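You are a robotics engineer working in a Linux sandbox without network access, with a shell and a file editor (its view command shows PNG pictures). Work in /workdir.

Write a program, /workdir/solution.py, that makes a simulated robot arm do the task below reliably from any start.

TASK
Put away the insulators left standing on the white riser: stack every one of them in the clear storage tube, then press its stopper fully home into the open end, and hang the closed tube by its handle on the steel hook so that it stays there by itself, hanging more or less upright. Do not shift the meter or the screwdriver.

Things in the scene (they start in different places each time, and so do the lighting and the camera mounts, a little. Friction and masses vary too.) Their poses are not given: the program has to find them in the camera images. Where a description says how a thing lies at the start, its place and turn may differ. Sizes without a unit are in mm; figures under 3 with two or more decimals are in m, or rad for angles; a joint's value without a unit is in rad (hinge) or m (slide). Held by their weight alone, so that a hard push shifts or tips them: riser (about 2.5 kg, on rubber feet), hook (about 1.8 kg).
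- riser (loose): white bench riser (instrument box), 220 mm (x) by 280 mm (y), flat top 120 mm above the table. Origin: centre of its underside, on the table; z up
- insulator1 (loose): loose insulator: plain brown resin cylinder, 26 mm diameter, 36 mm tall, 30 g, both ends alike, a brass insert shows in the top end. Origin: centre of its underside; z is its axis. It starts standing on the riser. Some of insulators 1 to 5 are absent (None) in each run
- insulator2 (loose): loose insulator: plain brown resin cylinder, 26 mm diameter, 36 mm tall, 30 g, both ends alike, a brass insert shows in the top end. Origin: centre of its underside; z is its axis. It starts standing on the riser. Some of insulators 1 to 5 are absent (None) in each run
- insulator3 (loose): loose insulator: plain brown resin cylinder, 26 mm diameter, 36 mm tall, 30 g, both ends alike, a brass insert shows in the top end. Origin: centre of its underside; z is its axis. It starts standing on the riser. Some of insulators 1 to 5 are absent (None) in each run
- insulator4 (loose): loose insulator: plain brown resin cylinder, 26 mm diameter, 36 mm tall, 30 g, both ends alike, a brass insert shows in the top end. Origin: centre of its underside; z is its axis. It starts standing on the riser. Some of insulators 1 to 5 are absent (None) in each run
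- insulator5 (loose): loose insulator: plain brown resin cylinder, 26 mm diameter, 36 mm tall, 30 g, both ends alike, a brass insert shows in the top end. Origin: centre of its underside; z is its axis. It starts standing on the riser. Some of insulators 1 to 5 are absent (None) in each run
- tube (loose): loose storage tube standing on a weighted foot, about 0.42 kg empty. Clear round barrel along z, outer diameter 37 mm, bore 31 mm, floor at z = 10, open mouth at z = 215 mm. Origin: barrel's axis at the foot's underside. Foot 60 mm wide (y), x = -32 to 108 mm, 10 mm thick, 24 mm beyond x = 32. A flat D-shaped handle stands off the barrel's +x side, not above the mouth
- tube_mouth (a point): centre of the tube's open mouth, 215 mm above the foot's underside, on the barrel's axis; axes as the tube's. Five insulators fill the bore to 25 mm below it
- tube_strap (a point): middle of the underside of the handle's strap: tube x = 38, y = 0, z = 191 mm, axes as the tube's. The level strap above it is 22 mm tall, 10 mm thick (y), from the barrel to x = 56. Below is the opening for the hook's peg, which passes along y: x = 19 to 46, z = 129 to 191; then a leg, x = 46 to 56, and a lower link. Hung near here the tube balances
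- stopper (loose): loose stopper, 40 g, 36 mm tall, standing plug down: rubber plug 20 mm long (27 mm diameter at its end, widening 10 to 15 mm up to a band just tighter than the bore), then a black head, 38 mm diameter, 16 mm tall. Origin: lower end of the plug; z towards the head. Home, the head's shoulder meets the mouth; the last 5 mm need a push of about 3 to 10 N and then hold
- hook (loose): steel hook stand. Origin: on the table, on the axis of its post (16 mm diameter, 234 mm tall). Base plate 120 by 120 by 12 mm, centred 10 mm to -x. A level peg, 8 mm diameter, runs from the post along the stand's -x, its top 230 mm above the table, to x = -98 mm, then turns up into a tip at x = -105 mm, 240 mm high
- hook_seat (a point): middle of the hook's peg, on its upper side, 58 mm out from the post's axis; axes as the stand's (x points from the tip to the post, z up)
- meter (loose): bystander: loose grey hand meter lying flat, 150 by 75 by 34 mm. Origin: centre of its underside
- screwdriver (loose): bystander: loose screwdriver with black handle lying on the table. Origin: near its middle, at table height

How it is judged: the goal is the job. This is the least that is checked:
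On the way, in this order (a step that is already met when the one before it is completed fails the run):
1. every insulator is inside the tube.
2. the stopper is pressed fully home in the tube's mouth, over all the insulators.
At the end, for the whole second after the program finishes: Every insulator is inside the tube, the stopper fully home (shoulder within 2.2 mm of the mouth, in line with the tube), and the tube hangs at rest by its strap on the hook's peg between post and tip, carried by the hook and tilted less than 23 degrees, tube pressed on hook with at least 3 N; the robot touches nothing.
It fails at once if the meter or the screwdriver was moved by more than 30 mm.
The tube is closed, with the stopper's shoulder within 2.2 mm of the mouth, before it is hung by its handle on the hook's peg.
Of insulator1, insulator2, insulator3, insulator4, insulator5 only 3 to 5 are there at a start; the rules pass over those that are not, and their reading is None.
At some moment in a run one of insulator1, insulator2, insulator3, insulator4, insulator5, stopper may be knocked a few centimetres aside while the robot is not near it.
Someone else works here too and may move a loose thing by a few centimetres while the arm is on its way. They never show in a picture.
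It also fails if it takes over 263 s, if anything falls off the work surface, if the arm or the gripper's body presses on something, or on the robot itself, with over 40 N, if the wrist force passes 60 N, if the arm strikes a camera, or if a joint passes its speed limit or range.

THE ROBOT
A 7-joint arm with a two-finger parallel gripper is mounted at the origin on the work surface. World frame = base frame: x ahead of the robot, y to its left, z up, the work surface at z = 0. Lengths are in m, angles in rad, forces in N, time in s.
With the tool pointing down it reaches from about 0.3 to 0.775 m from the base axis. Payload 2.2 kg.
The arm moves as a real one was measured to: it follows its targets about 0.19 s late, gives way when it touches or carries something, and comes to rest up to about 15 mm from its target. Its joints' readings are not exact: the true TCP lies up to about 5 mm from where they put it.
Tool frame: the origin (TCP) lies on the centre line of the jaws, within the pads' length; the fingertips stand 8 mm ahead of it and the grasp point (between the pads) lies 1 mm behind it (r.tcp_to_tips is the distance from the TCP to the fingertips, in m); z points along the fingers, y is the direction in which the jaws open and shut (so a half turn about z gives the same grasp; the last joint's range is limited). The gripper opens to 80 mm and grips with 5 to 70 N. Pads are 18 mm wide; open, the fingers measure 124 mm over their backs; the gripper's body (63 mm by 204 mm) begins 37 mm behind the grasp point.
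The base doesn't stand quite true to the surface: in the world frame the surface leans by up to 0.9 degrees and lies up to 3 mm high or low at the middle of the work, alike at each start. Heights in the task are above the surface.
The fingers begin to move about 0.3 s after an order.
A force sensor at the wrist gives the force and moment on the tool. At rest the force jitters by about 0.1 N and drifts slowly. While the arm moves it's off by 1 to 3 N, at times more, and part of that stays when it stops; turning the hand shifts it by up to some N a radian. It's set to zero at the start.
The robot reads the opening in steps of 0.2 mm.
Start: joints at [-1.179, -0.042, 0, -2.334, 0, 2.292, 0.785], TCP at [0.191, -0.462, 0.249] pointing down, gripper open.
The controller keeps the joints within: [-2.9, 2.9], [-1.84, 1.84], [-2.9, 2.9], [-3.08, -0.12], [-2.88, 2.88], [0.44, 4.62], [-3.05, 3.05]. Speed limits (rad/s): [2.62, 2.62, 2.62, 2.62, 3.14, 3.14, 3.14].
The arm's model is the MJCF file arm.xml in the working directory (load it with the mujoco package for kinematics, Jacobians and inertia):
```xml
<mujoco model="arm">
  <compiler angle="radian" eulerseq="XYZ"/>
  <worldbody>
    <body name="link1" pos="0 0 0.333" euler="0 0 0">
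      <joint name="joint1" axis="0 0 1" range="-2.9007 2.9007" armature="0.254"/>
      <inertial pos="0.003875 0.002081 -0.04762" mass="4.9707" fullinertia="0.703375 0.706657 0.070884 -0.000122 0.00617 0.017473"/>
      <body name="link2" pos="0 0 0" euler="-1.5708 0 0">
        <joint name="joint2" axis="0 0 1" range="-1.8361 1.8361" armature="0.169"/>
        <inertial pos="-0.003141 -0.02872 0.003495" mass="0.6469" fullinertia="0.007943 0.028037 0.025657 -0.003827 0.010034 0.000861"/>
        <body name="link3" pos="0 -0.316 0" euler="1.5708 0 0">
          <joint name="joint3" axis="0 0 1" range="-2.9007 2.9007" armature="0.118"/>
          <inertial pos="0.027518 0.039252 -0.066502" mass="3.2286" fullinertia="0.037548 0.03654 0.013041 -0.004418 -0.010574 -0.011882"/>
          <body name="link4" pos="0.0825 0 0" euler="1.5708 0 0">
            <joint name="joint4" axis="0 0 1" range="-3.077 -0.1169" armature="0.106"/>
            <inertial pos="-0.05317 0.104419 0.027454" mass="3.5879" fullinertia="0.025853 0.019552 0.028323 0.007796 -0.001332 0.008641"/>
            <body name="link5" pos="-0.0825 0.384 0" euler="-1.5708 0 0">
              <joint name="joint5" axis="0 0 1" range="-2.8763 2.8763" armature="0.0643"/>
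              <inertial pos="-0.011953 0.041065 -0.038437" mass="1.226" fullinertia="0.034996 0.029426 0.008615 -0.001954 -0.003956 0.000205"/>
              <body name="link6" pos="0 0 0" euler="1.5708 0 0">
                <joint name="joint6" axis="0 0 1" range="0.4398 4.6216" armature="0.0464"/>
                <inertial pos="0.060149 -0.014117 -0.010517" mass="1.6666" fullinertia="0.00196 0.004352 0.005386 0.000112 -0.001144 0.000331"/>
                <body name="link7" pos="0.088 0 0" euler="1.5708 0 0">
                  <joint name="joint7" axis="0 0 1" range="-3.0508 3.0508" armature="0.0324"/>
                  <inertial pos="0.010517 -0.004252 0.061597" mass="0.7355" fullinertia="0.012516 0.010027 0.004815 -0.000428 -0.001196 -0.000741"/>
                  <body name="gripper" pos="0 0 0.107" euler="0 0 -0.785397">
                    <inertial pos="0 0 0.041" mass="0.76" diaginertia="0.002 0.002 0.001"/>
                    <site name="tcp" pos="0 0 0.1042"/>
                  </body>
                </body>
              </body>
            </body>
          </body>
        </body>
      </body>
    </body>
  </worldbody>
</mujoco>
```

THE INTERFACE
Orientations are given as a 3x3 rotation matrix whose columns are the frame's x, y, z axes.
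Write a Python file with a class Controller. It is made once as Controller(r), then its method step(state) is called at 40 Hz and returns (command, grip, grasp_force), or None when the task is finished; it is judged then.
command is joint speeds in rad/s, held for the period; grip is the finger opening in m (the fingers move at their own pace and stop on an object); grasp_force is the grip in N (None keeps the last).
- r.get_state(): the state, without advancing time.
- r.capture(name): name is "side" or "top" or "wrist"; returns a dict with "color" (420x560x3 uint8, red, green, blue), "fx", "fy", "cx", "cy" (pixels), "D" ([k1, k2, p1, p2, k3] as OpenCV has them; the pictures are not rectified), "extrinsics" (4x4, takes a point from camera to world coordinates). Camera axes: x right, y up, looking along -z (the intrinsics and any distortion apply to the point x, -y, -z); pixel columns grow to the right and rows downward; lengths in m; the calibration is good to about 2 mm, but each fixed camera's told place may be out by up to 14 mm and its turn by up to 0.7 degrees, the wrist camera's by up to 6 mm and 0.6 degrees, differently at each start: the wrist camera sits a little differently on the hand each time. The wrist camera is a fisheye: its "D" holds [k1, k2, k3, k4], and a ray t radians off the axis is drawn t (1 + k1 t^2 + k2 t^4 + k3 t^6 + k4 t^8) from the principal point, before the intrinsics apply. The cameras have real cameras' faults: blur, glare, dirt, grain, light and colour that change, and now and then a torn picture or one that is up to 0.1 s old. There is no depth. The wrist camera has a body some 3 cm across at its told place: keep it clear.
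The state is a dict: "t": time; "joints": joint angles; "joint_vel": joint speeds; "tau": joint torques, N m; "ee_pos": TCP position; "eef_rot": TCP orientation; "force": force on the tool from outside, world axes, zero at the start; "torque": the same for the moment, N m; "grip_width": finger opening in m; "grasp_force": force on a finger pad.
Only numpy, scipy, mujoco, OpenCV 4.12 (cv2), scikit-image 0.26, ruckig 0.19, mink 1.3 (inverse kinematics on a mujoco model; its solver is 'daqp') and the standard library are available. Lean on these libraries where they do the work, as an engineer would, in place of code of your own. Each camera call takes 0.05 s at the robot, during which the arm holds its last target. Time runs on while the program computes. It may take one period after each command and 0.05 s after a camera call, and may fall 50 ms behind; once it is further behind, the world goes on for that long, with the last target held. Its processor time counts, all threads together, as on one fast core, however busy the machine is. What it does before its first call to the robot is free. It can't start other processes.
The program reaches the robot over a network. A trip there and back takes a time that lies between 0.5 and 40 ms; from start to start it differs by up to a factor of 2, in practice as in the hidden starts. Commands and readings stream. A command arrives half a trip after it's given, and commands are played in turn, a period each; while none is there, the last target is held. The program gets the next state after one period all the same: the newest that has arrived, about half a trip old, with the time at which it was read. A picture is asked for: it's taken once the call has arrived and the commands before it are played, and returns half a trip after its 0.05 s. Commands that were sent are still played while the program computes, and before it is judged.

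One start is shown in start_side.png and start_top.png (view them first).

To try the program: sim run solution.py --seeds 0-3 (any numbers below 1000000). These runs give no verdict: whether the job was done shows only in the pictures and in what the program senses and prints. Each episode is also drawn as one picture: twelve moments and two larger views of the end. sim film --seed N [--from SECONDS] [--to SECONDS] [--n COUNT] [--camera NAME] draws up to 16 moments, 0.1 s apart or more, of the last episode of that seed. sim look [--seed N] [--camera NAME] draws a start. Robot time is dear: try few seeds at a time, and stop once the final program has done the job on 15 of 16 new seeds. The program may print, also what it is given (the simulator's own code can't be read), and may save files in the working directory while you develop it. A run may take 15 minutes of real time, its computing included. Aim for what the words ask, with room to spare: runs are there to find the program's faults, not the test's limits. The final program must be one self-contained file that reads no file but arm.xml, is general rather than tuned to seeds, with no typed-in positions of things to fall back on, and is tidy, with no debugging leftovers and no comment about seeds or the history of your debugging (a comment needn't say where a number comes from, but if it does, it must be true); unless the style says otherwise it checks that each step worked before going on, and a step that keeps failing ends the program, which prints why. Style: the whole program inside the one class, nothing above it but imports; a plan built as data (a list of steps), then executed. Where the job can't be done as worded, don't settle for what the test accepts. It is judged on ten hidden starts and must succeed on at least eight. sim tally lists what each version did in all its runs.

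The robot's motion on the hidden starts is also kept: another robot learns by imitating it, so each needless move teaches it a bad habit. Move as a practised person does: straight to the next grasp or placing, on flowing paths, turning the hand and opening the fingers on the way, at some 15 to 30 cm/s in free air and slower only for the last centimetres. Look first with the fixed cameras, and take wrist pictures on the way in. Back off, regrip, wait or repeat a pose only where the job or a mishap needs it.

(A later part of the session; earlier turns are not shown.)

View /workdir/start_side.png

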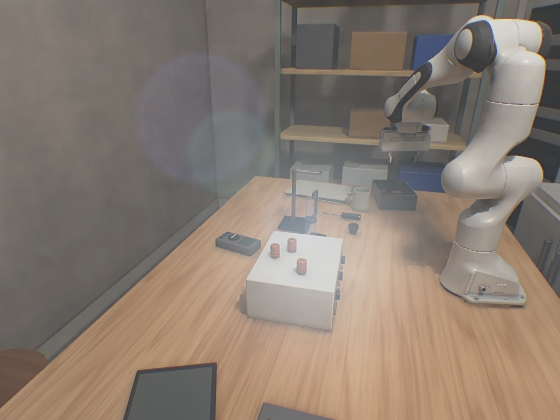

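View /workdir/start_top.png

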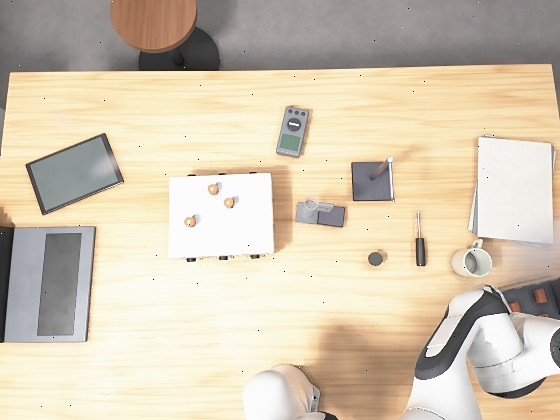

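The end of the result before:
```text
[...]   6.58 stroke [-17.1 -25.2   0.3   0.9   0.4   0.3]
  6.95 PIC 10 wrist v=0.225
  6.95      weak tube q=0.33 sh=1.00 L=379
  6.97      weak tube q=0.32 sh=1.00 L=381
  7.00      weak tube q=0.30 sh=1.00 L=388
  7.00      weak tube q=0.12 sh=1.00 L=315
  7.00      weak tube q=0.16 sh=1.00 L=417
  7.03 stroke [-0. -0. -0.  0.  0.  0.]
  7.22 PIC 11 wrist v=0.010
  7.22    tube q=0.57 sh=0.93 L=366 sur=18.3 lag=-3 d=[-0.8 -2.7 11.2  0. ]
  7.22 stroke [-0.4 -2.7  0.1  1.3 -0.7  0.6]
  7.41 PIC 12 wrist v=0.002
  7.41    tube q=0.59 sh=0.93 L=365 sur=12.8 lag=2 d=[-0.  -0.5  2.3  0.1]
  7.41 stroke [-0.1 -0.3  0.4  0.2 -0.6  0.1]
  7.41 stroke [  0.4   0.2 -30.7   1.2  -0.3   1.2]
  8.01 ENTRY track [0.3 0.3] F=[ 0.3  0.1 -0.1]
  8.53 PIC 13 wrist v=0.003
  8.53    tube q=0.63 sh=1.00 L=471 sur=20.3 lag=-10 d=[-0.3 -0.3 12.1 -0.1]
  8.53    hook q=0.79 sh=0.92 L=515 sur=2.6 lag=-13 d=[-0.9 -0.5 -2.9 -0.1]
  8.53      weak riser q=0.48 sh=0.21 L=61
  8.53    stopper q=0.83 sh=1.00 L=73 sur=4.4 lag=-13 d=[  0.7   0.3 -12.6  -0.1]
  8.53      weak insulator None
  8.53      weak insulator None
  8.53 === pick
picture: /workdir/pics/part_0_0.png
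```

```bash
cd /workdir/dev; rm runs/2*.pkl; cat > lag.py <<'E'
from rp import *
for sd in sys.argv[1:]:
    d=load(sd); print('seed',sd)
    for k,p in enumerate(d['pics']):
        if p['cam']!='wrist' or k<2 or 'tube' not in p['things'] or p['t']>22: continue
        c,pic=restore(d,k); n=min(len(c.x),len(d['x']))
        keep=c.x.copy(); c.x[:n]=d['x'][:n]; c.x[23:33]=keep[23:33]
        last=[q for q in d['pics'] if 'tube' in q['things']][-1]; i=c.things['tube'].index; c.x[i]=last['x'][i]
        c.P=np.eye(len(c.x))*1e-10; c.reset(c.SHAKE,0,[.02]*3+[.004]*3+[1e-4]); c.place_camera(pic); qs=[]
        for nme in sorted(c.things,key=lambda n:n!='hook'):
            if nme=='meter' or (nme=='tube' and sd=='13' and p['t']<2.7): continue
            m=c.fit(pic,c.things[nme].kind,*c.pose(nme),c.solids(pic,nme),far=True)
            if m and m.share>.5 and c.convincing(m,c.things[nme].kind): c.absorb(pic,nme,m); qs.append(f'{nme[:3]}:{m.quality:.2f}/{m.surprise:.0f}')
        v=pic.twist[:3]; sp=np.linalg.norm(v); s=c.x[26:29]
        print(k,f"{p['t']:.1f} v={sp:.3f} w={pic.twist[5]:.2f} lag={-s@v/sp**2*1e3 if sp>.04 else 0:5.0f}",s*1e3,c.x[29:32]*1e3,' '.join(qs))
E
OMP_NUM_THREADS=1 python lag.py 13 5; python ev.py 5 38 45 | grep HUNG | cut -c1-60 | head -30
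```

```text
seed 13
2 1.2 v=0.258 w=-0.00 lag=    5 [-1.84 -0.63  0.85] [-2.55  0.48 -0.09] hoo:0.78/0 sto:0.79/3
3 1.9 v=0.253 w=-0.01 lag=   14 [-1.2  -3.23  1.4 ] [ 6.91  0.09 -2.07] hoo:0.56/7 sto:0.84/4
4 2.7 v=0.273 w=-0.00 lag=    2 [-0.74 -0.13  1.3 ] [-5.89  1.73  0.56] hoo:0.54/8 ris:0.71/6 sto:0.78/2
5 3.5 v=0.272 w=0.00 lag=   -1 [-0.37  0.58  1.18] [-1.5   0.43 -2.38] hoo:0.81/1 ris:0.75/3 tub:0.49/25 sto:0.81/7 ins:0.84/1 ins:0.88/3 ins:0.77/2
6 4.0 v=0.167 w=0.00 lag=   -4 [-0.41  0.02 -0.75] [-0.11 -0.55 -0.  ] ris:0.72/7 tub:0.54/60 sto:0.77/0 ins:0.85/2 ins:0.78/2 ins:0.82/1
7 4.1 v=0.028 w=-0.00 lag=    0 [-0.33 -0.46 -0.58] [3.09 1.82 1.34] ris:0.75/11 sto:0.84/1 ins:0.93/5 ins:0.87/1 ins:0.82/2
8 5.3 v=0.000 w=-0.00 lag=    0 [-0.11 -0.12 -0.85] [ 2.24  0.37 -0.7 ] ris:0.69/1 sto:0.85/1 ins:0.85/5 ins:0.81/7
9 6.5 v=0.266 w=-0.01 lag=   -2 [ 0.09 -0.57 -0.78] [-0.03 -5.39 -2.15] hoo:0.79/0 ris:0.70/21 tub:0.45/166 sto:0.79/5
10 7.0 v=0.225 w=-0.00 lag=   11 [1.58 1.89 1.05] [-3.8   4.12  1.25] hoo:0.51/5 sto:0.78/1
11 7.2 v=0.010 w=-0.01 lag=    0 [-1.01 -0.71  0.13] [-0.16 -1.39  3.56] hoo:0.80/0 tub:0.61/22 sto:0.81/4
12 7.4 v=0.002 w=-0.00 lag=    0 [-0.97 -0.74  0.1 ] [ 0.25 -1.56  3.45] hoo:0.81/0 tub:0.61/22 sto:0.83/4
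13 8.5 v=0.003 w=0.00 lag=    0 [-1.13 -0.37  0.14] [-0.64 -0.97  3.12] hoo:0.79/0 tub:0.63/24 sto:0.82/2
14 9.2 v=0.266 w=-0.16 lag=   10 [-1.76 -2.12  0.52] [ 1.22 -4.19  0.86] hoo:0.66/8 sto:0.77/0
15 9.9 v=0.270 w=-0.15 lag=   14 [-0.5  -3.74 -0.12] [3.12 1.2  1.7 ] ris:0.82/1 tub:0.45/13 sto:0.76/6 ins:0.69/18
16 10.4 v=0.200 w=-0.03 lag=   -6 [-0.13  0.25 -1.28] [-2.11  1.02  0.37] ris:0.66/4 tub:0.66/9 sto:0.75/2 ins:0.85/8
17 11.6 v=0.000 w=0.00 lag=    0 [-0.03 -0.14 -1.47] [ 5.37  2.55 -3.43] ris:0.72/6 ins:0.89/9
18 12.3 v=0.323 w=-0.01 lag=    9 [ 1.12  3.17 -0.39] [-1.84 -1.53 -0.59] ris:0.69/4 tub:0.51/9 sto:0.70/18
19 13.0 v=0.266 w=-0.00 lag=   16 [2.35 3.73 0.57] [-3.05  3.49  1.08] hoo:0.56/4 sto:0.77/1
20 13.5 v=0.130 w=-0.00 lag=    6 [0.72 0.42 1.26] [-0.97  1.67  1.31] hoo:0.68/1 sto:0.84/2
21 13.8 v=0.012 w=-0.00 lag=    0 [-0.15 -0.32  0.18] [-0.44 -0.36  1.78] hoo:0.78/0 tub:0.63/13 sto:0.84/3
22 14.9 v=0.004 w=0.00 lag=    0 [-0.03 -0.19  0.2 ] [ 0.44 -0.05  0.73] hoo:0.74/1 tub:0.70/5 sto:0.85/2
23 15.8 v=0.274 w=-0.01 lag=   -2 [1.71 0.01 0.36] [-4.22  4.63 -0.29] hoo:0.52/9 sto:0.68/2
24 16.6 v=0.270 w=-0.01 lag=  -14 [ 1.94  3.24 -0.84] [-9.85 -1.95 -2.4 ] ris:0.76/20 tub:0.61/15 sto:0.76/9 ins:0.67/12
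25 17.0 v=0.204 w=0.00 lag=  -13 [ 0.46  1.53 -2.35] [ 1.03  1.24 -0.71] ris:0.64/1 sto:0.68/1 ins:0.85/3
26 18.2 v=0.000 w=-0.00 lag=    0 [-0.04  1.46 -2.54] [-1.64  3.75  1.55] ris:0.73/1 ins:0.86/15
27 19.1 v=0.300 w=-0.01 lag=   10 [ 2.91  1.88 -0.74] [-1.69 -0.66 -4.07] ris:0.74/20 tub:0.49/11 sto:0.74/6
28 19.9 v=0.267 w=-0.00 lag=   10 [ 0.51  2.74 -2.59] [-5.12 -1.12  1.71] hoo:0.53/23 sto:0.75/3
29 20.4 v=0.129 w=0.00 lag=    7 [0.86 0.42 1.14] [-1.18  1.54  0.82] hoo:0.67/2 sto:0.84/2
30 20.6 v=0.020 w=-0.00 lag=    0 [-0.04 -0.37  0.18] [-0.19  0.12  1.84] hoo:0.77/0 tub:0.61/10 sto:0.84/3
31 21.7 v=0.004 w=-0.00 lag=    0 [-0.   -0.21  0.23] [0.03 0.41 1.21] hoo:0.74/1 tub:0.67/4 sto:0.83/2
seed 5
2 1.3 v=0.266 w=-0.09 lag=   -1 [-0.24  0.36 -0.66] [-0.78 -1.54 -0.89] hoo:0.88/2 sto:0.82/1
3 2.1 v=0.257 w=-0.10 lag=    2 [-0.74 -0.36 -1.24] [-0.41 -3.95  0.22] hoo:0.70/3 tub:0.60/8 sto:0.83/2
4 2.8 v=0.273 w=-0.09 lag=   12 [-0.82 -3.14  1.7 ] [ 6.62 -2.26 -1.39] hoo:0.64/16 sto:0.84/7 ins:0.89/1
5 3.3 v=0.189 w=-0.00 lag=    5 [-0.18 -1.12  0.66] [1.72 3.55 3.05] ris:0.86/1 sto:0.72/4 ins:0.91/1 ins:0.89/7
6 4.4 v=0.000 w=0.00 lag=    0 [-0.18 -0.5  -1.58] [-4.18  0.77 -1.1 ] tub:0.53/13 sto:0.79/6 ins:0.77/7
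7 5.2 v=0.240 w=-0.00 lag=   -4 [-0.46 -0.78  0.88] [1.77 0.75 4.87] hoo:0.81/7 ris:0.82/17 sto:0.73/11 ins:0.80/9
8 5.7 v=0.157 w=-0.01 lag=   -5 [-0.28 -1.   -0.18] [0.85 0.32 7.31] hoo:0.72/12 tub:0.50/4 sto:0.85/16
9 6.8 v=0.000 w=-0.00 lag=    0 [ 0.05 -1.91  0.98] [3.27 1.54 7.13] hoo:0.85/27 tub:0.59/22 sto:0.87/19
10 7.5 v=0.268 w=-0.01 lag=   -2 [1.39 0.21 2.  ] [-2.68  6.71  3.03] hoo:0.44/16 sto:0.67/1 ins:0.71/3
11 8.0 v=0.196 w=0.00 lag=   -2 [ 0.4  -0.11 -0.4 ] [-3.36  1.29  0.8 ] hoo:0.79/6 ris:0.78/13 tub:0.49/92 ins:0.88/6 ins:0.89/1 ins:0.88/1
12 9.2 v=0.000 w=-0.00 lag=    0 [ 0.71 -0.25 -1.72] [ 0.27  5.1  -1.87] tub:0.72/39 ins:0.81/16
13 9.9 v=0.321 w=-0.01 lag=    3 [0.72 1.87 0.71] [-1.27  1.22 -0.81] hoo:0.56/10 ris:0.73/2
14 10.4 v=0.134 w=0.00 lag=  -10 [ 0.05 -1.62  1.89] [5.75 0.64 7.2 ] hoo:0.50/38 tub:0.45/24 sto:0.86/12
15 11.5 v=0.000 w=0.00 lag=    0 [ 0.19 -1.36  1.43] [3.13 1.8  4.67] hoo:0.84/24 tub:0.59/23 sto:0.89/12
16 12.3 v=0.269 w=-0.00 lag=   -2 [-1.62  0.19  1.85] [-2.26 -4.63  0.95] hoo:0.61/22 ris:0.61/5 sto:0.66/9 ins:0.73/2
17 12.8 v=0.205 w=0.00 lag=    2 [-0.38 -0.79  0.17] [0.04 2.93 3.52] ris:0.73/1 tub:0.46/12 sto:0.67/1 ins:0.82/3 ins:0.82/3 ins:0.84/3
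18 13.9 v=0.000 w=0.00 lag=    0 [-0.63 -1.37 -0.12] [3.24 1.25 0.11] ris:0.85/1 sto:0.80/2 ins:0.83/12 ins:0.84/3
19 14.8 v=0.325 w=-0.00 lag=    4 [0.36 2.12 0.54] [0.48 3.29 2.19] hoo:0.54/36 ris:0.68/15 sto:0.60/10 ins:0.72/26
20 15.3 v=0.225 w=-0.03 lag=    9 [ 0.12  2.17 -1.34] [-5.41 -1.73 -2.45] hoo:0.49/3 sto:0.80/4
21 15.6 v=0.023 w=0.01 lag=    0 [ 0.15 -1.33  1.47] [2.73 1.33 4.17] hoo:0.82/24 tub:0.65/19 sto:0.89/9
22 16.7 v=0.000 w=0.00 lag=    0 [ 0.14 -1.36  1.27] [2.84 1.44 4.73] hoo:0.83/22 tub:0.59/22 sto:0.88/14
23 17.6 v=0.273 w=-0.00 lag=   -8 [0.93 2.15 1.79] [-5.6   3.69 -0.06] hoo:0.52/9 ris:0.64/4 sto:0.60/6 ins:0.80/3
24 18.1 v=0.195 w=0.00 lag=   -1 [ 0.6  -0.15 -0.17] [-2.09  2.23  0.04] hoo:0.76/6 ris:0.80/13 tub:0.52/40 ins:0.84/3 ins:0.84/1
25 19.2 v=0.000 w=-0.00 lag=    0 [ 0.57 -1.33 -0.44] [2.15 2.88 0.48] ris:0.81/3 ins:0.89/0
26 20.1 v=0.301 w=-0.00 lag=    3 [0.44 1.48 0.89] [1.84 1.23 2.41] hoo:0.52/16 ris:0.77/3 sto:0.63/1
27 20.6 v=0.129 w=0.00 lag=   -3 [-0.02 -0.46  0.52] [0.61 0.24 6.44] hoo:0.71/16 tub:0.52/13 sto:0.86/8
28 21.7 v=0.001 w=-0.00 lag=    0 [ 0.14 -1.42  1.44] [3.32 1.41 4.86] hoo:0.83/23 tub:0.59/23 sto:0.87/13
 39.78 HUNG q=0.54 foot=[-0.4  7.3 -0.5] tilt=1.8
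 39.90 HUNG q=0.53 foot=[-0.4  5.9 -0.4] tilt=1.5
 40.02 HUNG q=0.61 foot=[ 0.   5.1 -1. ] tilt=1.5
 40.13 HUNG q=0.61 foot=[-0.4  5.1 -0.4] tilt=1.4
 40.25 HUNG q=0.61 foot=[-0.9  4.8 -0.2] tilt=1.2
 40.36 HUNG q=0.58 foot=[-0.7  7.4  0.2] tilt=1.8
 40.48 HUNG q=0.54 foot=[-0.6  7.4 -0.6] tilt=1.8
 40.59 HUNG q=0.55 foot=[0.1 7.8 0.2] tilt=1.9
 40.71 HUNG q=0.56 foot=[0.  7.4 0.2] tilt=1.9
 40.83 HUNG q=0.61 foot=[-0.7  4.6 -0.5] tilt=1.2
 40.94 HUNG q=0.61 foot=[-0.8  4.7 -0.3] tilt=1.3
 41.06 HUNG q=0.59 foot=[-1.2  4.5 -0.4] tilt=1.2
 41.17 HUNG q=0.58 foot=[-0.7  7.4  0.3] tilt=1.8
 41.28 HUNG q=0.55 foot=[-0.1  7.6  0.4] tilt=1.9
 41.40 HUNG q=0.54 foot=[-0.2  7.3 -0.2] tilt=1.8
 41.52 HUNG q=0.56 foot=[-0.3  7.3  0.1] tilt=1.8
 41.63 HUNG q=0.59 foot=[-0.8  4.1 -0.3] tilt=1.1
 41.75 HUNG q=0.60 foot=[-0.9  4.6 -0.2] tilt=1.2
 41.86 HUNG q=0.58 foot=[-0.9  4.5 -0.1] tilt=1.2
 41.98 HUNG q=0.58 foot=[-0.7  3.9 -0. ] tilt=1.0
 42.09 HUNG q=0.55 foot=[-0.4  7.4 -0.3] tilt=1.9
 42.21 HUNG q=0.56 foot=[-0.2  7.5  0.3] tilt=1.9
 42.33 HUNG q=0.58 foot=[-0.6  7.   0.2] tilt=1.7
 42.43 HUNG q=0.56 foot=[-0.6  7.5 -0.1] tilt=1.9
 42.55 HUNG q=0.58 foot=[-0.9  4.3 -1.4] tilt=1.2
 42.67 HUNG q=0.59 foot=[-0.9  4.2 -1.2] tilt=1.1
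 42.78 HUNG q=0.58 foot=[-0.9  4.1 -1.7] tilt=1.1
 42.90 HUNG q=0.56 foot=[-0.4  7.5 -0.4] tilt=1.9
 43.01 HUNG q=0.55 foot=[-0.4  7.6 -0.1] tilt=2.0
 43.12 HUNG q=0.56 foot=[-0.3  7.5  0.3] tilt=1.9
```

```bash
cd /workdir/dev; cat > com.py <<'E'
from rp import *
from plot import plot
rows=[]
for sd in sys.argv[1:]:
    d=load(sd); L=[l for l in d['log'] if l['step'] in('take_tube','hang_tube','check_hanging')]
    t=np.array([l['t'] for l in L]); F=np.array([l['force']@l['eef_rot'] for l in L]); T=np.array([l['torque']@l['eef_rot'] for l in L]); 
    tt=np.linspace(0,8.5,340); f=lambda a:np.array([np.interp(tt,t-t[0],a[:,j]) for j in range(a.shape[1])]).T
    rows+=[f(F),f(T)]
    ks=[k for k,p in enumerate(d['pics']) if p['held']=='closed tube']
    for k in ks:
        c,pic=restore(d,k); Rr,p=c.held_pose(*pic.hand)
        m=c.align(pic,c.shapes['closed tube'],Rr,p,[.003]*3+[.05]*3,c.solids(pic,'held'),p+Rr@[.038,0,.204])
        print(sd,k,'side',c.held_turn[0,0],f'q={m.quality:.2f} foot(tube axes)',(m.p-p)@Rr*1e3,'head',((m.p-p)+(m.R-Rr)@[0,0,.215])@Rr*1e3)
    R0,p0=Rr,p; out=[]
    for k in range(ks[-1]+1,len(d['pics']))[-10:]:
        c,pic=restore(d,k); Rh,ph=c.pose('hook'); 
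        l=[l for l in d['log'] if l['step']=='hang_tube'][-3]; Rq,pq,_=c.kinematics(l['joints']+c.x[12:19]); Rr,p=Rq@c.held_turn,pq+Rq@c.x[23:26]
        m=c.align(pic,c.shapes['closed tube'],Rr,p,[.003]*3+[.08]*3,c.solids(pic),p+Rr@c.STRAP); out.append(np.r_[(m.p-p)@Rr*1e3,np.degrees(m.R[:,2]@Rr[:,0]),((m.R.T@(ph+Rh@c.SEAT-m.p))*1e3)[[0,2]]])
    print('  hung foot xyz, lean to +x, peg at tube x,z',np.mean(out,0),np.ptp(out,axis=0))
plot(rows,tt,'/workdir/dev/P.png',H=250)
E
OMP_NUM_THREADS=1 python com.py 13 5 1
```

View /workdir/dev/P.png

```text
13 39 side 1.0 q=0.73 foot(tube axes) [-0.26  0.61 -0.63] head [-0.12 -0.46 -0.63]
13 40 side 1.0 q=0.74 foot(tube axes) [1.41 0.32 0.03] head [ 0.48 -0.4   0.03]
  hung foot xyz, lean to +x, peg at tube x,z [ -0.32  -0.95  -1.13  -0.08  38.65 191.29] [0.51 0.54 1.61 0.34 1.33 1.37]
5 42 side -1.0 q=0.56 foot(tube axes) [-1.1  -1.12 -0.98] head [-0.1   0.04 -0.98]
5 43 side -1.0 q=0.57 foot(tube axes) [-0.78 -1.03 -0.92] head [-0.31  0.15 -0.92]
  hung foot xyz, lean to +x, peg at tube x,z [ -4.1   -1.22   0.71   1.01  38.47 191.67] [4.74 0.28 1.52 1.28 0.76 1.44]
1 54 side -1.0 q=0.58 foot(tube axes) [ 0.01  0.2  -1.82] head [ 0.4   0.11 -1.82]
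1 55 side -1.0 q=0.63 foot(tube axes) [ 0.3   0.24 -1.85] head [ 0.49  0.04 -1.85]
1 56 side -1.0 q=0.58 foot(tube axes) [ 0.79 -0.56 -2.22] head [ 0.65  0.1  -2.22]
1 57 side -1.0 q=0.60 foot(tube axes) [ 1.29 -0.27 -2.2 ] head [ 0.61  0.17 -2.2 ]
  hung foot xyz, lean to +x, peg at tube x,z [  0.58  -0.52  -1.27  -0.2   37.86 191.68] [0.31 0.15 0.7  0.13 0.4  0.79]
```

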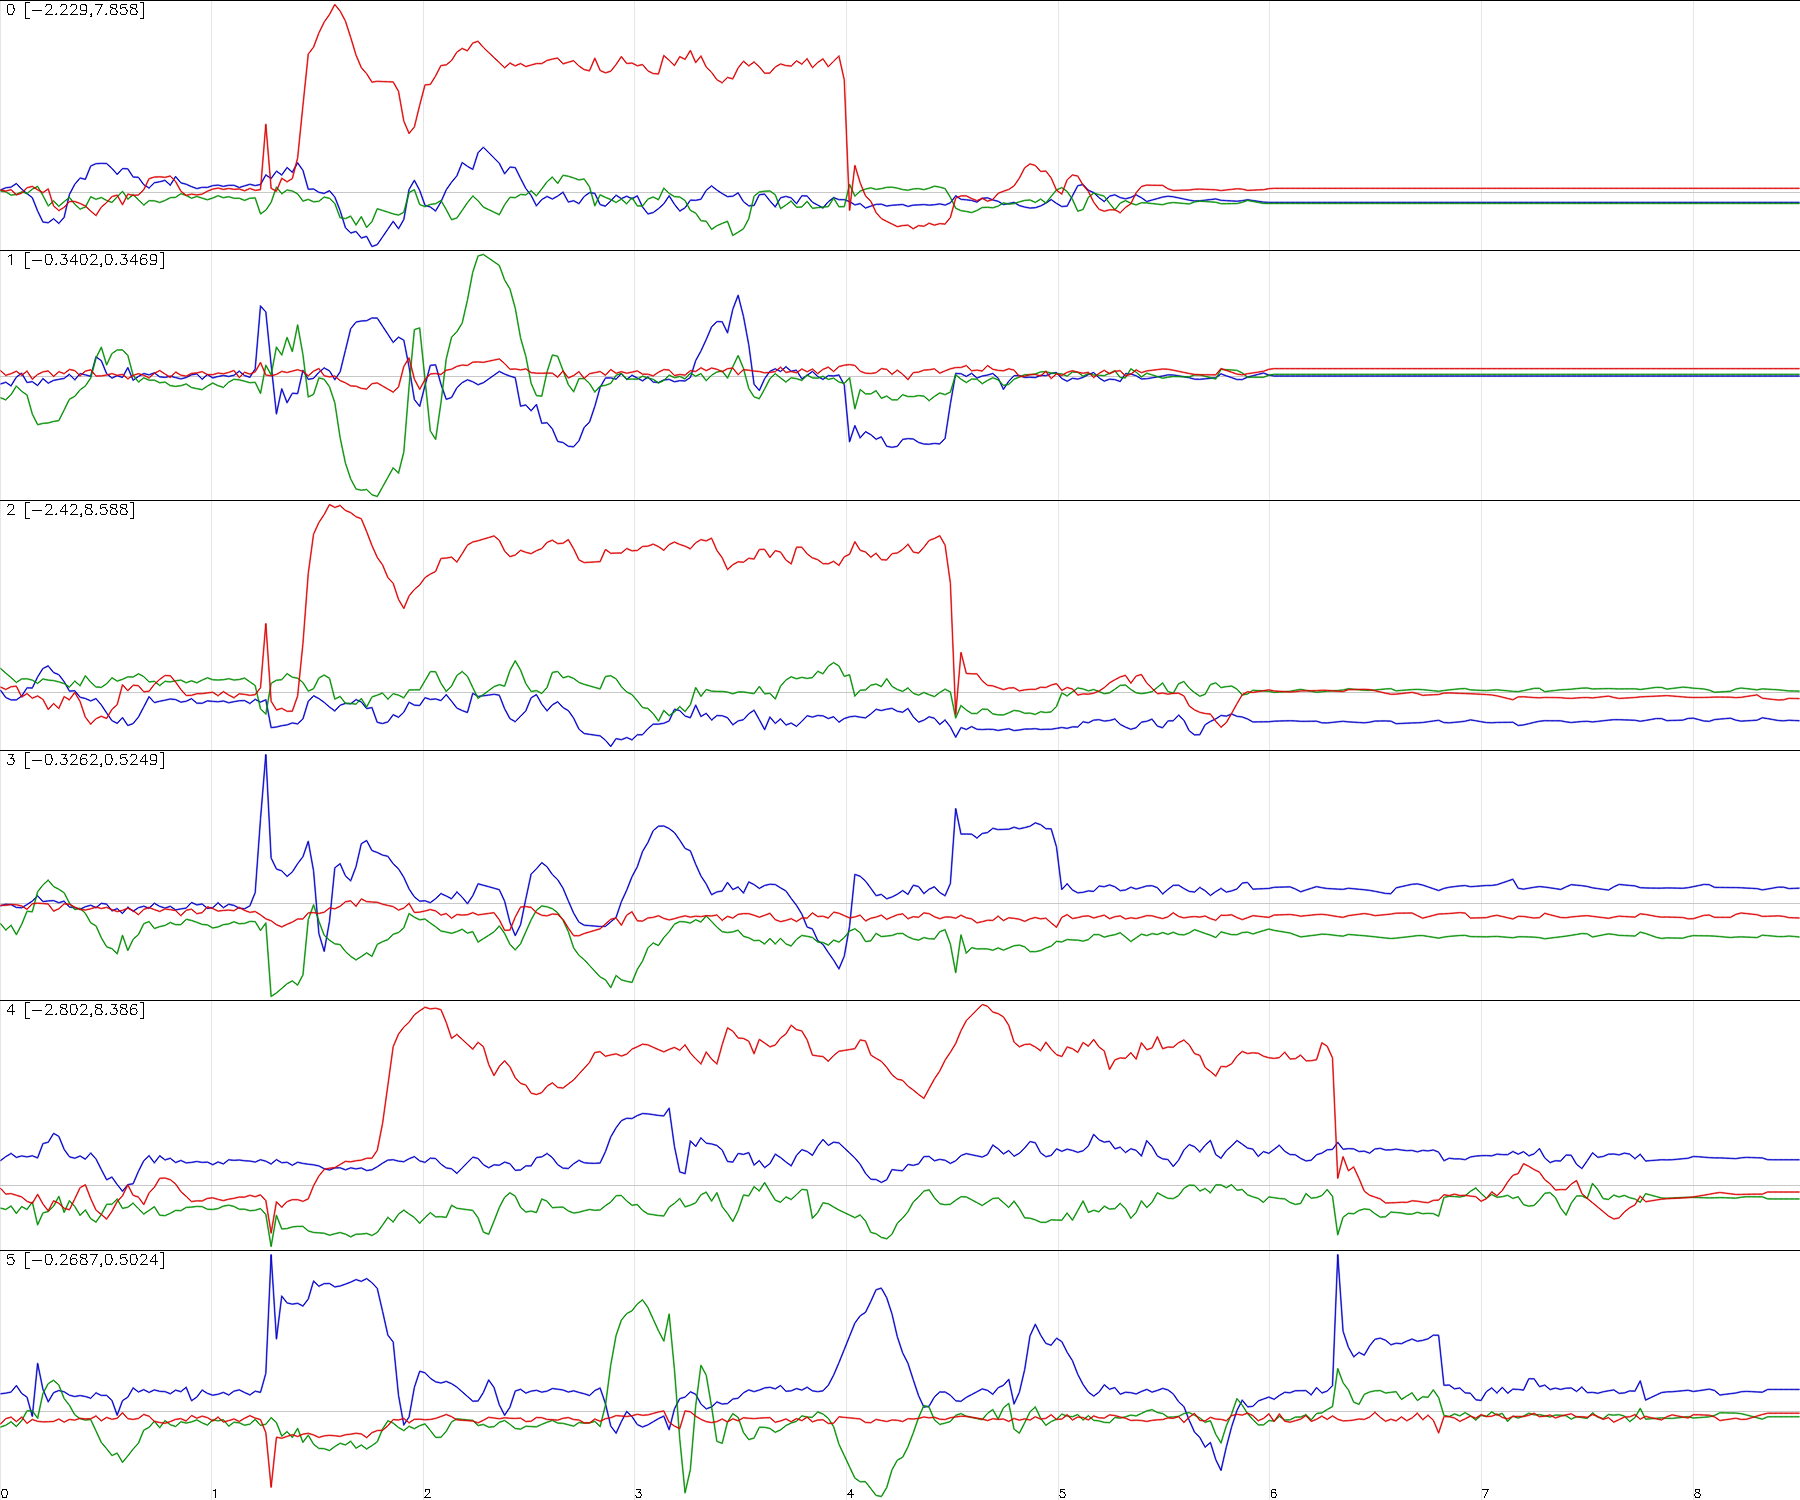

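```bash
cd /workdir/dev; cat > sw.py <<'E'
from rp import *
d=load(sys.argv[1]); ks=[k for k,p in enumerate(d['pics']) if p['held'] is None and 'tube' not in p['things'] and k>5]
L=[]
l=[l for l in d['log'] if l['step']=='hang_tube'][-3]
for k in ks[:8]+ks[-4:]:
    c,pic=restore(d,k); Rq,pq,_=c.kinematics(l['joints']+c.x[12:19]); Rr,p=Rq@c.held_turn,pq+Rq@c.x[23:26]
    m=c.align(pic,c.shapes['closed tube'],Rr,p,[.003]*3+[.08]*3,c.solids(pic),p+Rr@c.STRAP); L.append(show(c,pic,m,z=5,W=90,txt=f"{d['pics'][k]['t']:.2f} {(m.p-p)@Rr[:,0]*1e3:.1f}"))
sheet(L,4)
E
python sw.py 5
```

View /workdir/dev/T.png

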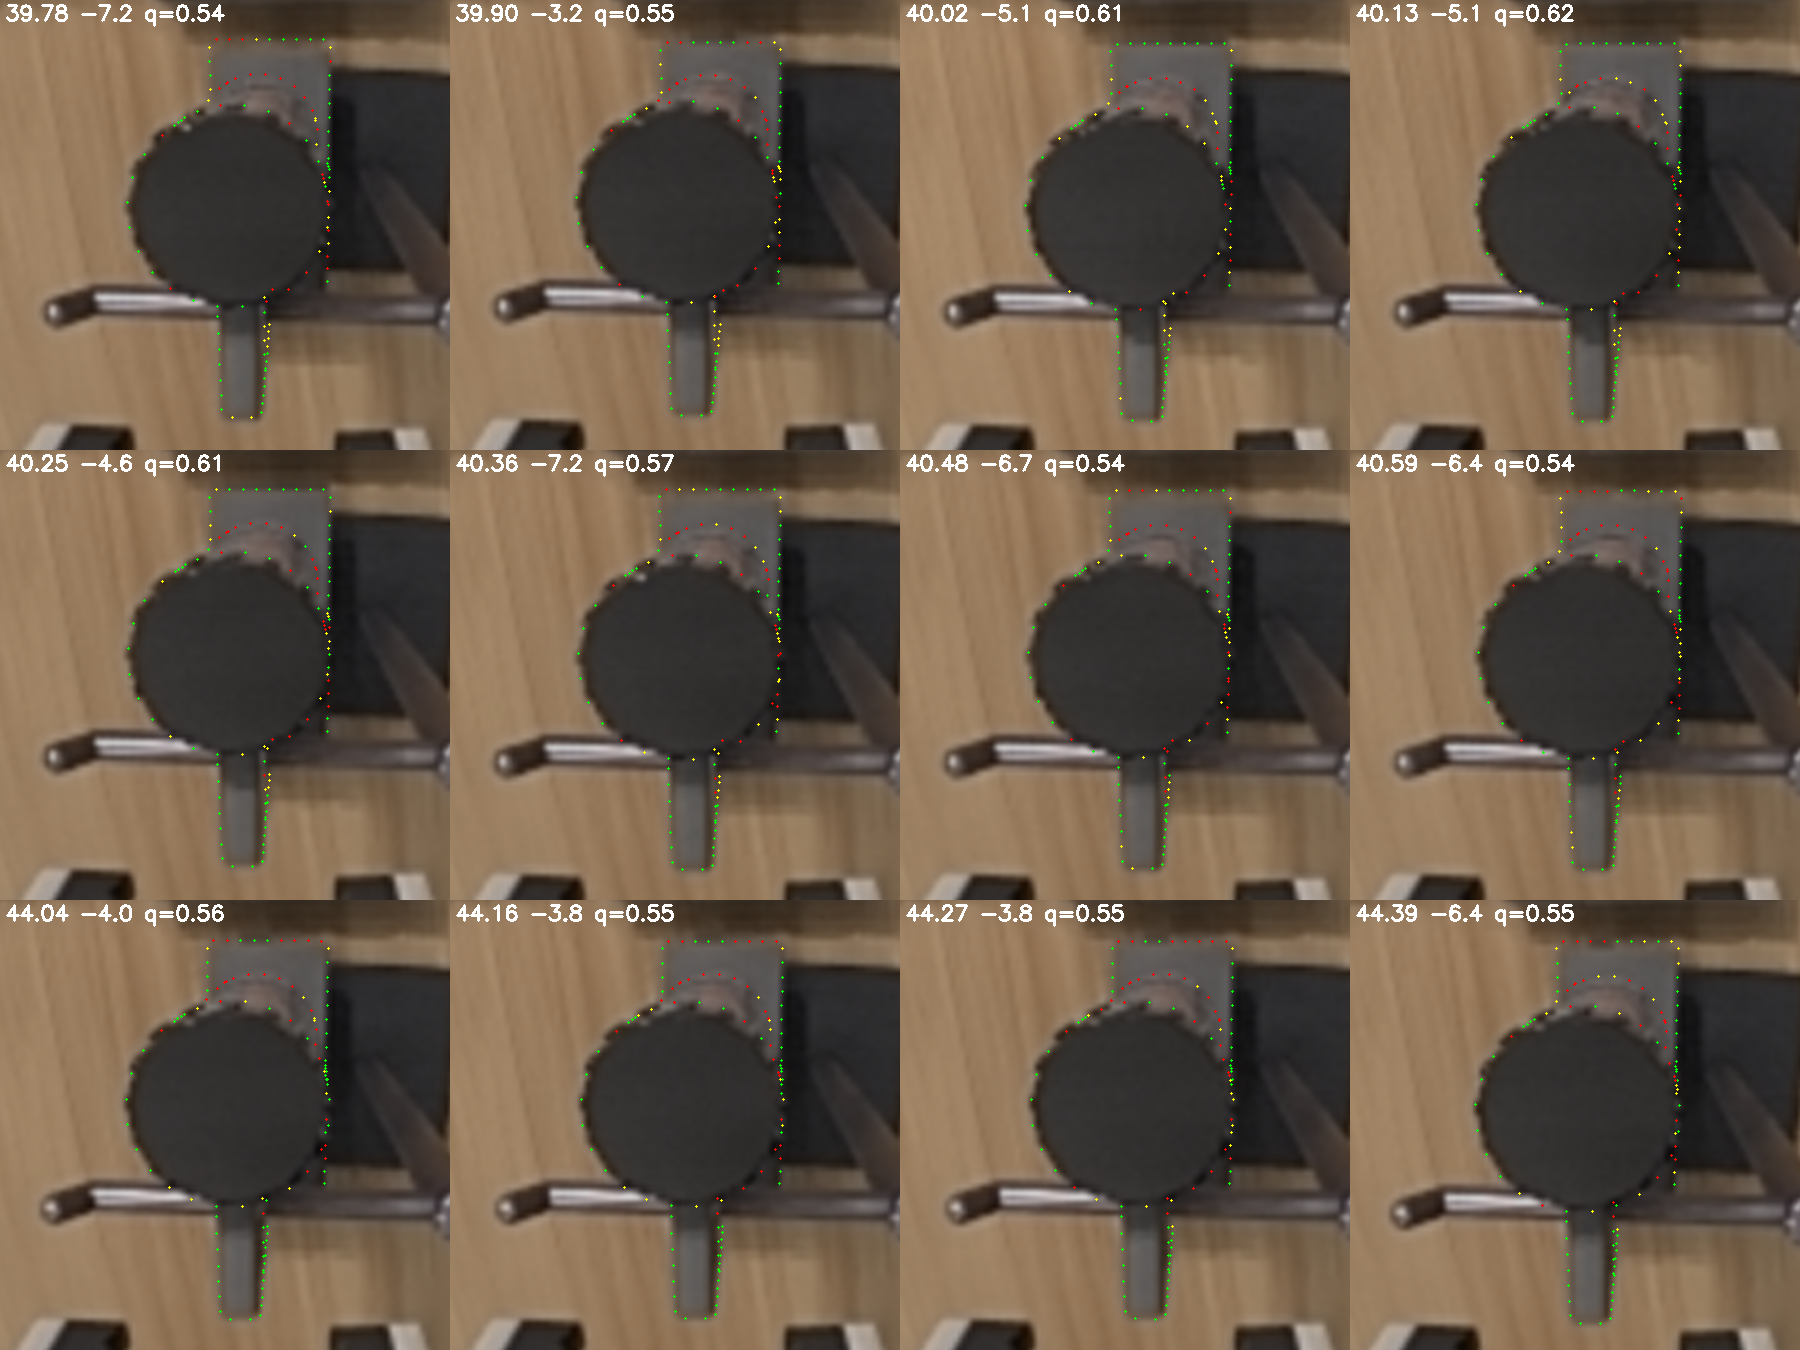

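```bash
cd /workdir/dev; cat > sw2.py <<'E'
from rp import *
for sd in sys.argv[1:]:
    d=load(sd); ks=[k for k,p in enumerate(d['pics']) if p['held'] is None and 'tube' not in p['things'] and k>5]
    l=[l for l in d['log'] if l['step']=='hang_tube'][-3]; ref=None; print('seed',sd)
    for k in ks[:16]+ks[16:][-10:]:
        c,pic=restore(d,k); Rq,pq,_=c.kinematics(l['joints']+c.x[12:19]); Rr,p=Rq@c.held_turn,pq+Rq@c.x[23:26]
        g=cv2.cvtColor(pic.image,cv2.COLOR_RGB2GRAY).astype(np.uint8)
        if ref is None:
            ref=g; Rh,ph=c.pose('hook'); P=np.vstack([np.array([[-32,-28,10],[-32,28,10],[108,28,24],[108,-28,24],[-19,0,231],[56,0,213]])/1e3@Rr.T+p,ph+Rh@[-.105,0,.238]]); px=c.project(pic,P).astype(np.float32)
        n,ok,_=cv2.calcOpticalFlowPyrLK(ref,g,px,None,winSize=(11,11),maxLevel=1)
        print(f"{d['pics'][k]['t']:.2f}",(n-px)[:,1])
E
python sw2.py 5 1 13
```

```text
seed 5
39.78 [0. 0. 0. 0. 0. 0. 0.]
39.90 [ 0.05  0.02 -0.04  0.15  0.17  0.06 -0.  ]
40.02 [-0.14  0.08 -0.29  0.42  0.64 -0.19 -0.07]
40.13 [-0.02  0.07 -0.12  0.6   0.53  0.08  0.04]
40.25 [ 0.19  0.15 -0.09  0.3   0.37  0.09  0.08]
40.36 [-0.07  0.07 -0.12  0.09  0.09  0.09  0.04]
40.48 [-0.    0.07 -0.08  0.05 -0.07  0.07  0.03]
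40.59 [-0.01  0.07 -0.06  0.07  0.05  0.1   0.  ]
40.71 [ 0.11  0.07  0.05  0.17 -0.    0.13  0.05]
40.83 [0.4  0.21 0.1  0.42 0.53 0.31 0.12]
40.94 [ 0.23  0.18 -0.07  0.68  0.58  0.36  0.09]
41.06 [ 0.17  0.19 -0.06  0.48  0.69  0.34  0.1 ]
41.17 [-0.02  0.07 -0.06  0.21  0.17  0.19  0.11]
41.28 [ 0.03  0.07 -0.    0.08  0.07  0.2   0.12]
41.40 [ 0.02  0.08 -0.04  0.07  0.19  0.17  0.14]
41.52 [ 0.06  0.07  0.02  0.15 -0.01  0.23  0.15]
43.35 [0.1  0.08 0.28 0.35 0.33 0.58 0.32]
43.47 [0.27 0.06 0.1  0.32 0.42 0.45 0.23]
43.58 [ 0.1   0.06 -0.04  0.33  0.46  0.32  0.19]
43.70 [0.19 0.07 0.1  0.34 0.43 0.47 0.26]
43.82 [0.01 0.1  0.11 0.36 0.45 0.45 0.26]
43.92 [0.01 0.1  0.12 0.34 0.44 0.48 0.25]
44.04 [-0.01  0.13  0.04  0.34  0.44  0.51  0.25]
44.16 [-0.03  0.1   0.05  0.35  0.46  0.5   0.25]
44.27 [0.02 0.13 0.06 0.36 0.47 0.48 0.24]
44.39 [-0.01  0.13  0.06  0.36  0.45  0.51  0.26]
seed 1
49.10 [0. 0. 0. 0. 0. 0. 0.]
49.22 [ 0.28  0.27  0.03 -0.    0.15  0.01 -0.01]
49.33 [0.15 0.2  0.16 0.23 0.26 0.17 0.23]
49.45 [0.32 0.32 0.23 0.31 0.29 0.28 0.38]
49.57 [0.28 0.29 0.24 0.33 0.31 0.29 0.38]
49.69 [0.21 0.21 0.24 0.39 0.24 0.39 0.38]
seed 13
33.77 [0. 0. 0. 0. 0. 0. 0.]
33.90 [-0.02 -0.03  0.1   0.19 -0.02 -0.1  -0.  ]
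34.02 [-0.04 -0.04  0.17  0.29 -0.01 -0.18  0.  ]
34.13 [-0.03 -0.06  0.18  0.33  0.   -0.21 -0.01]
34.25 [-0.03 -0.05  0.16  0.28 -0.05 -0.18 -0.01]
34.38 [-0.   -0.02 -0.01  0.15 -0.02 -0.04  0.01]
```

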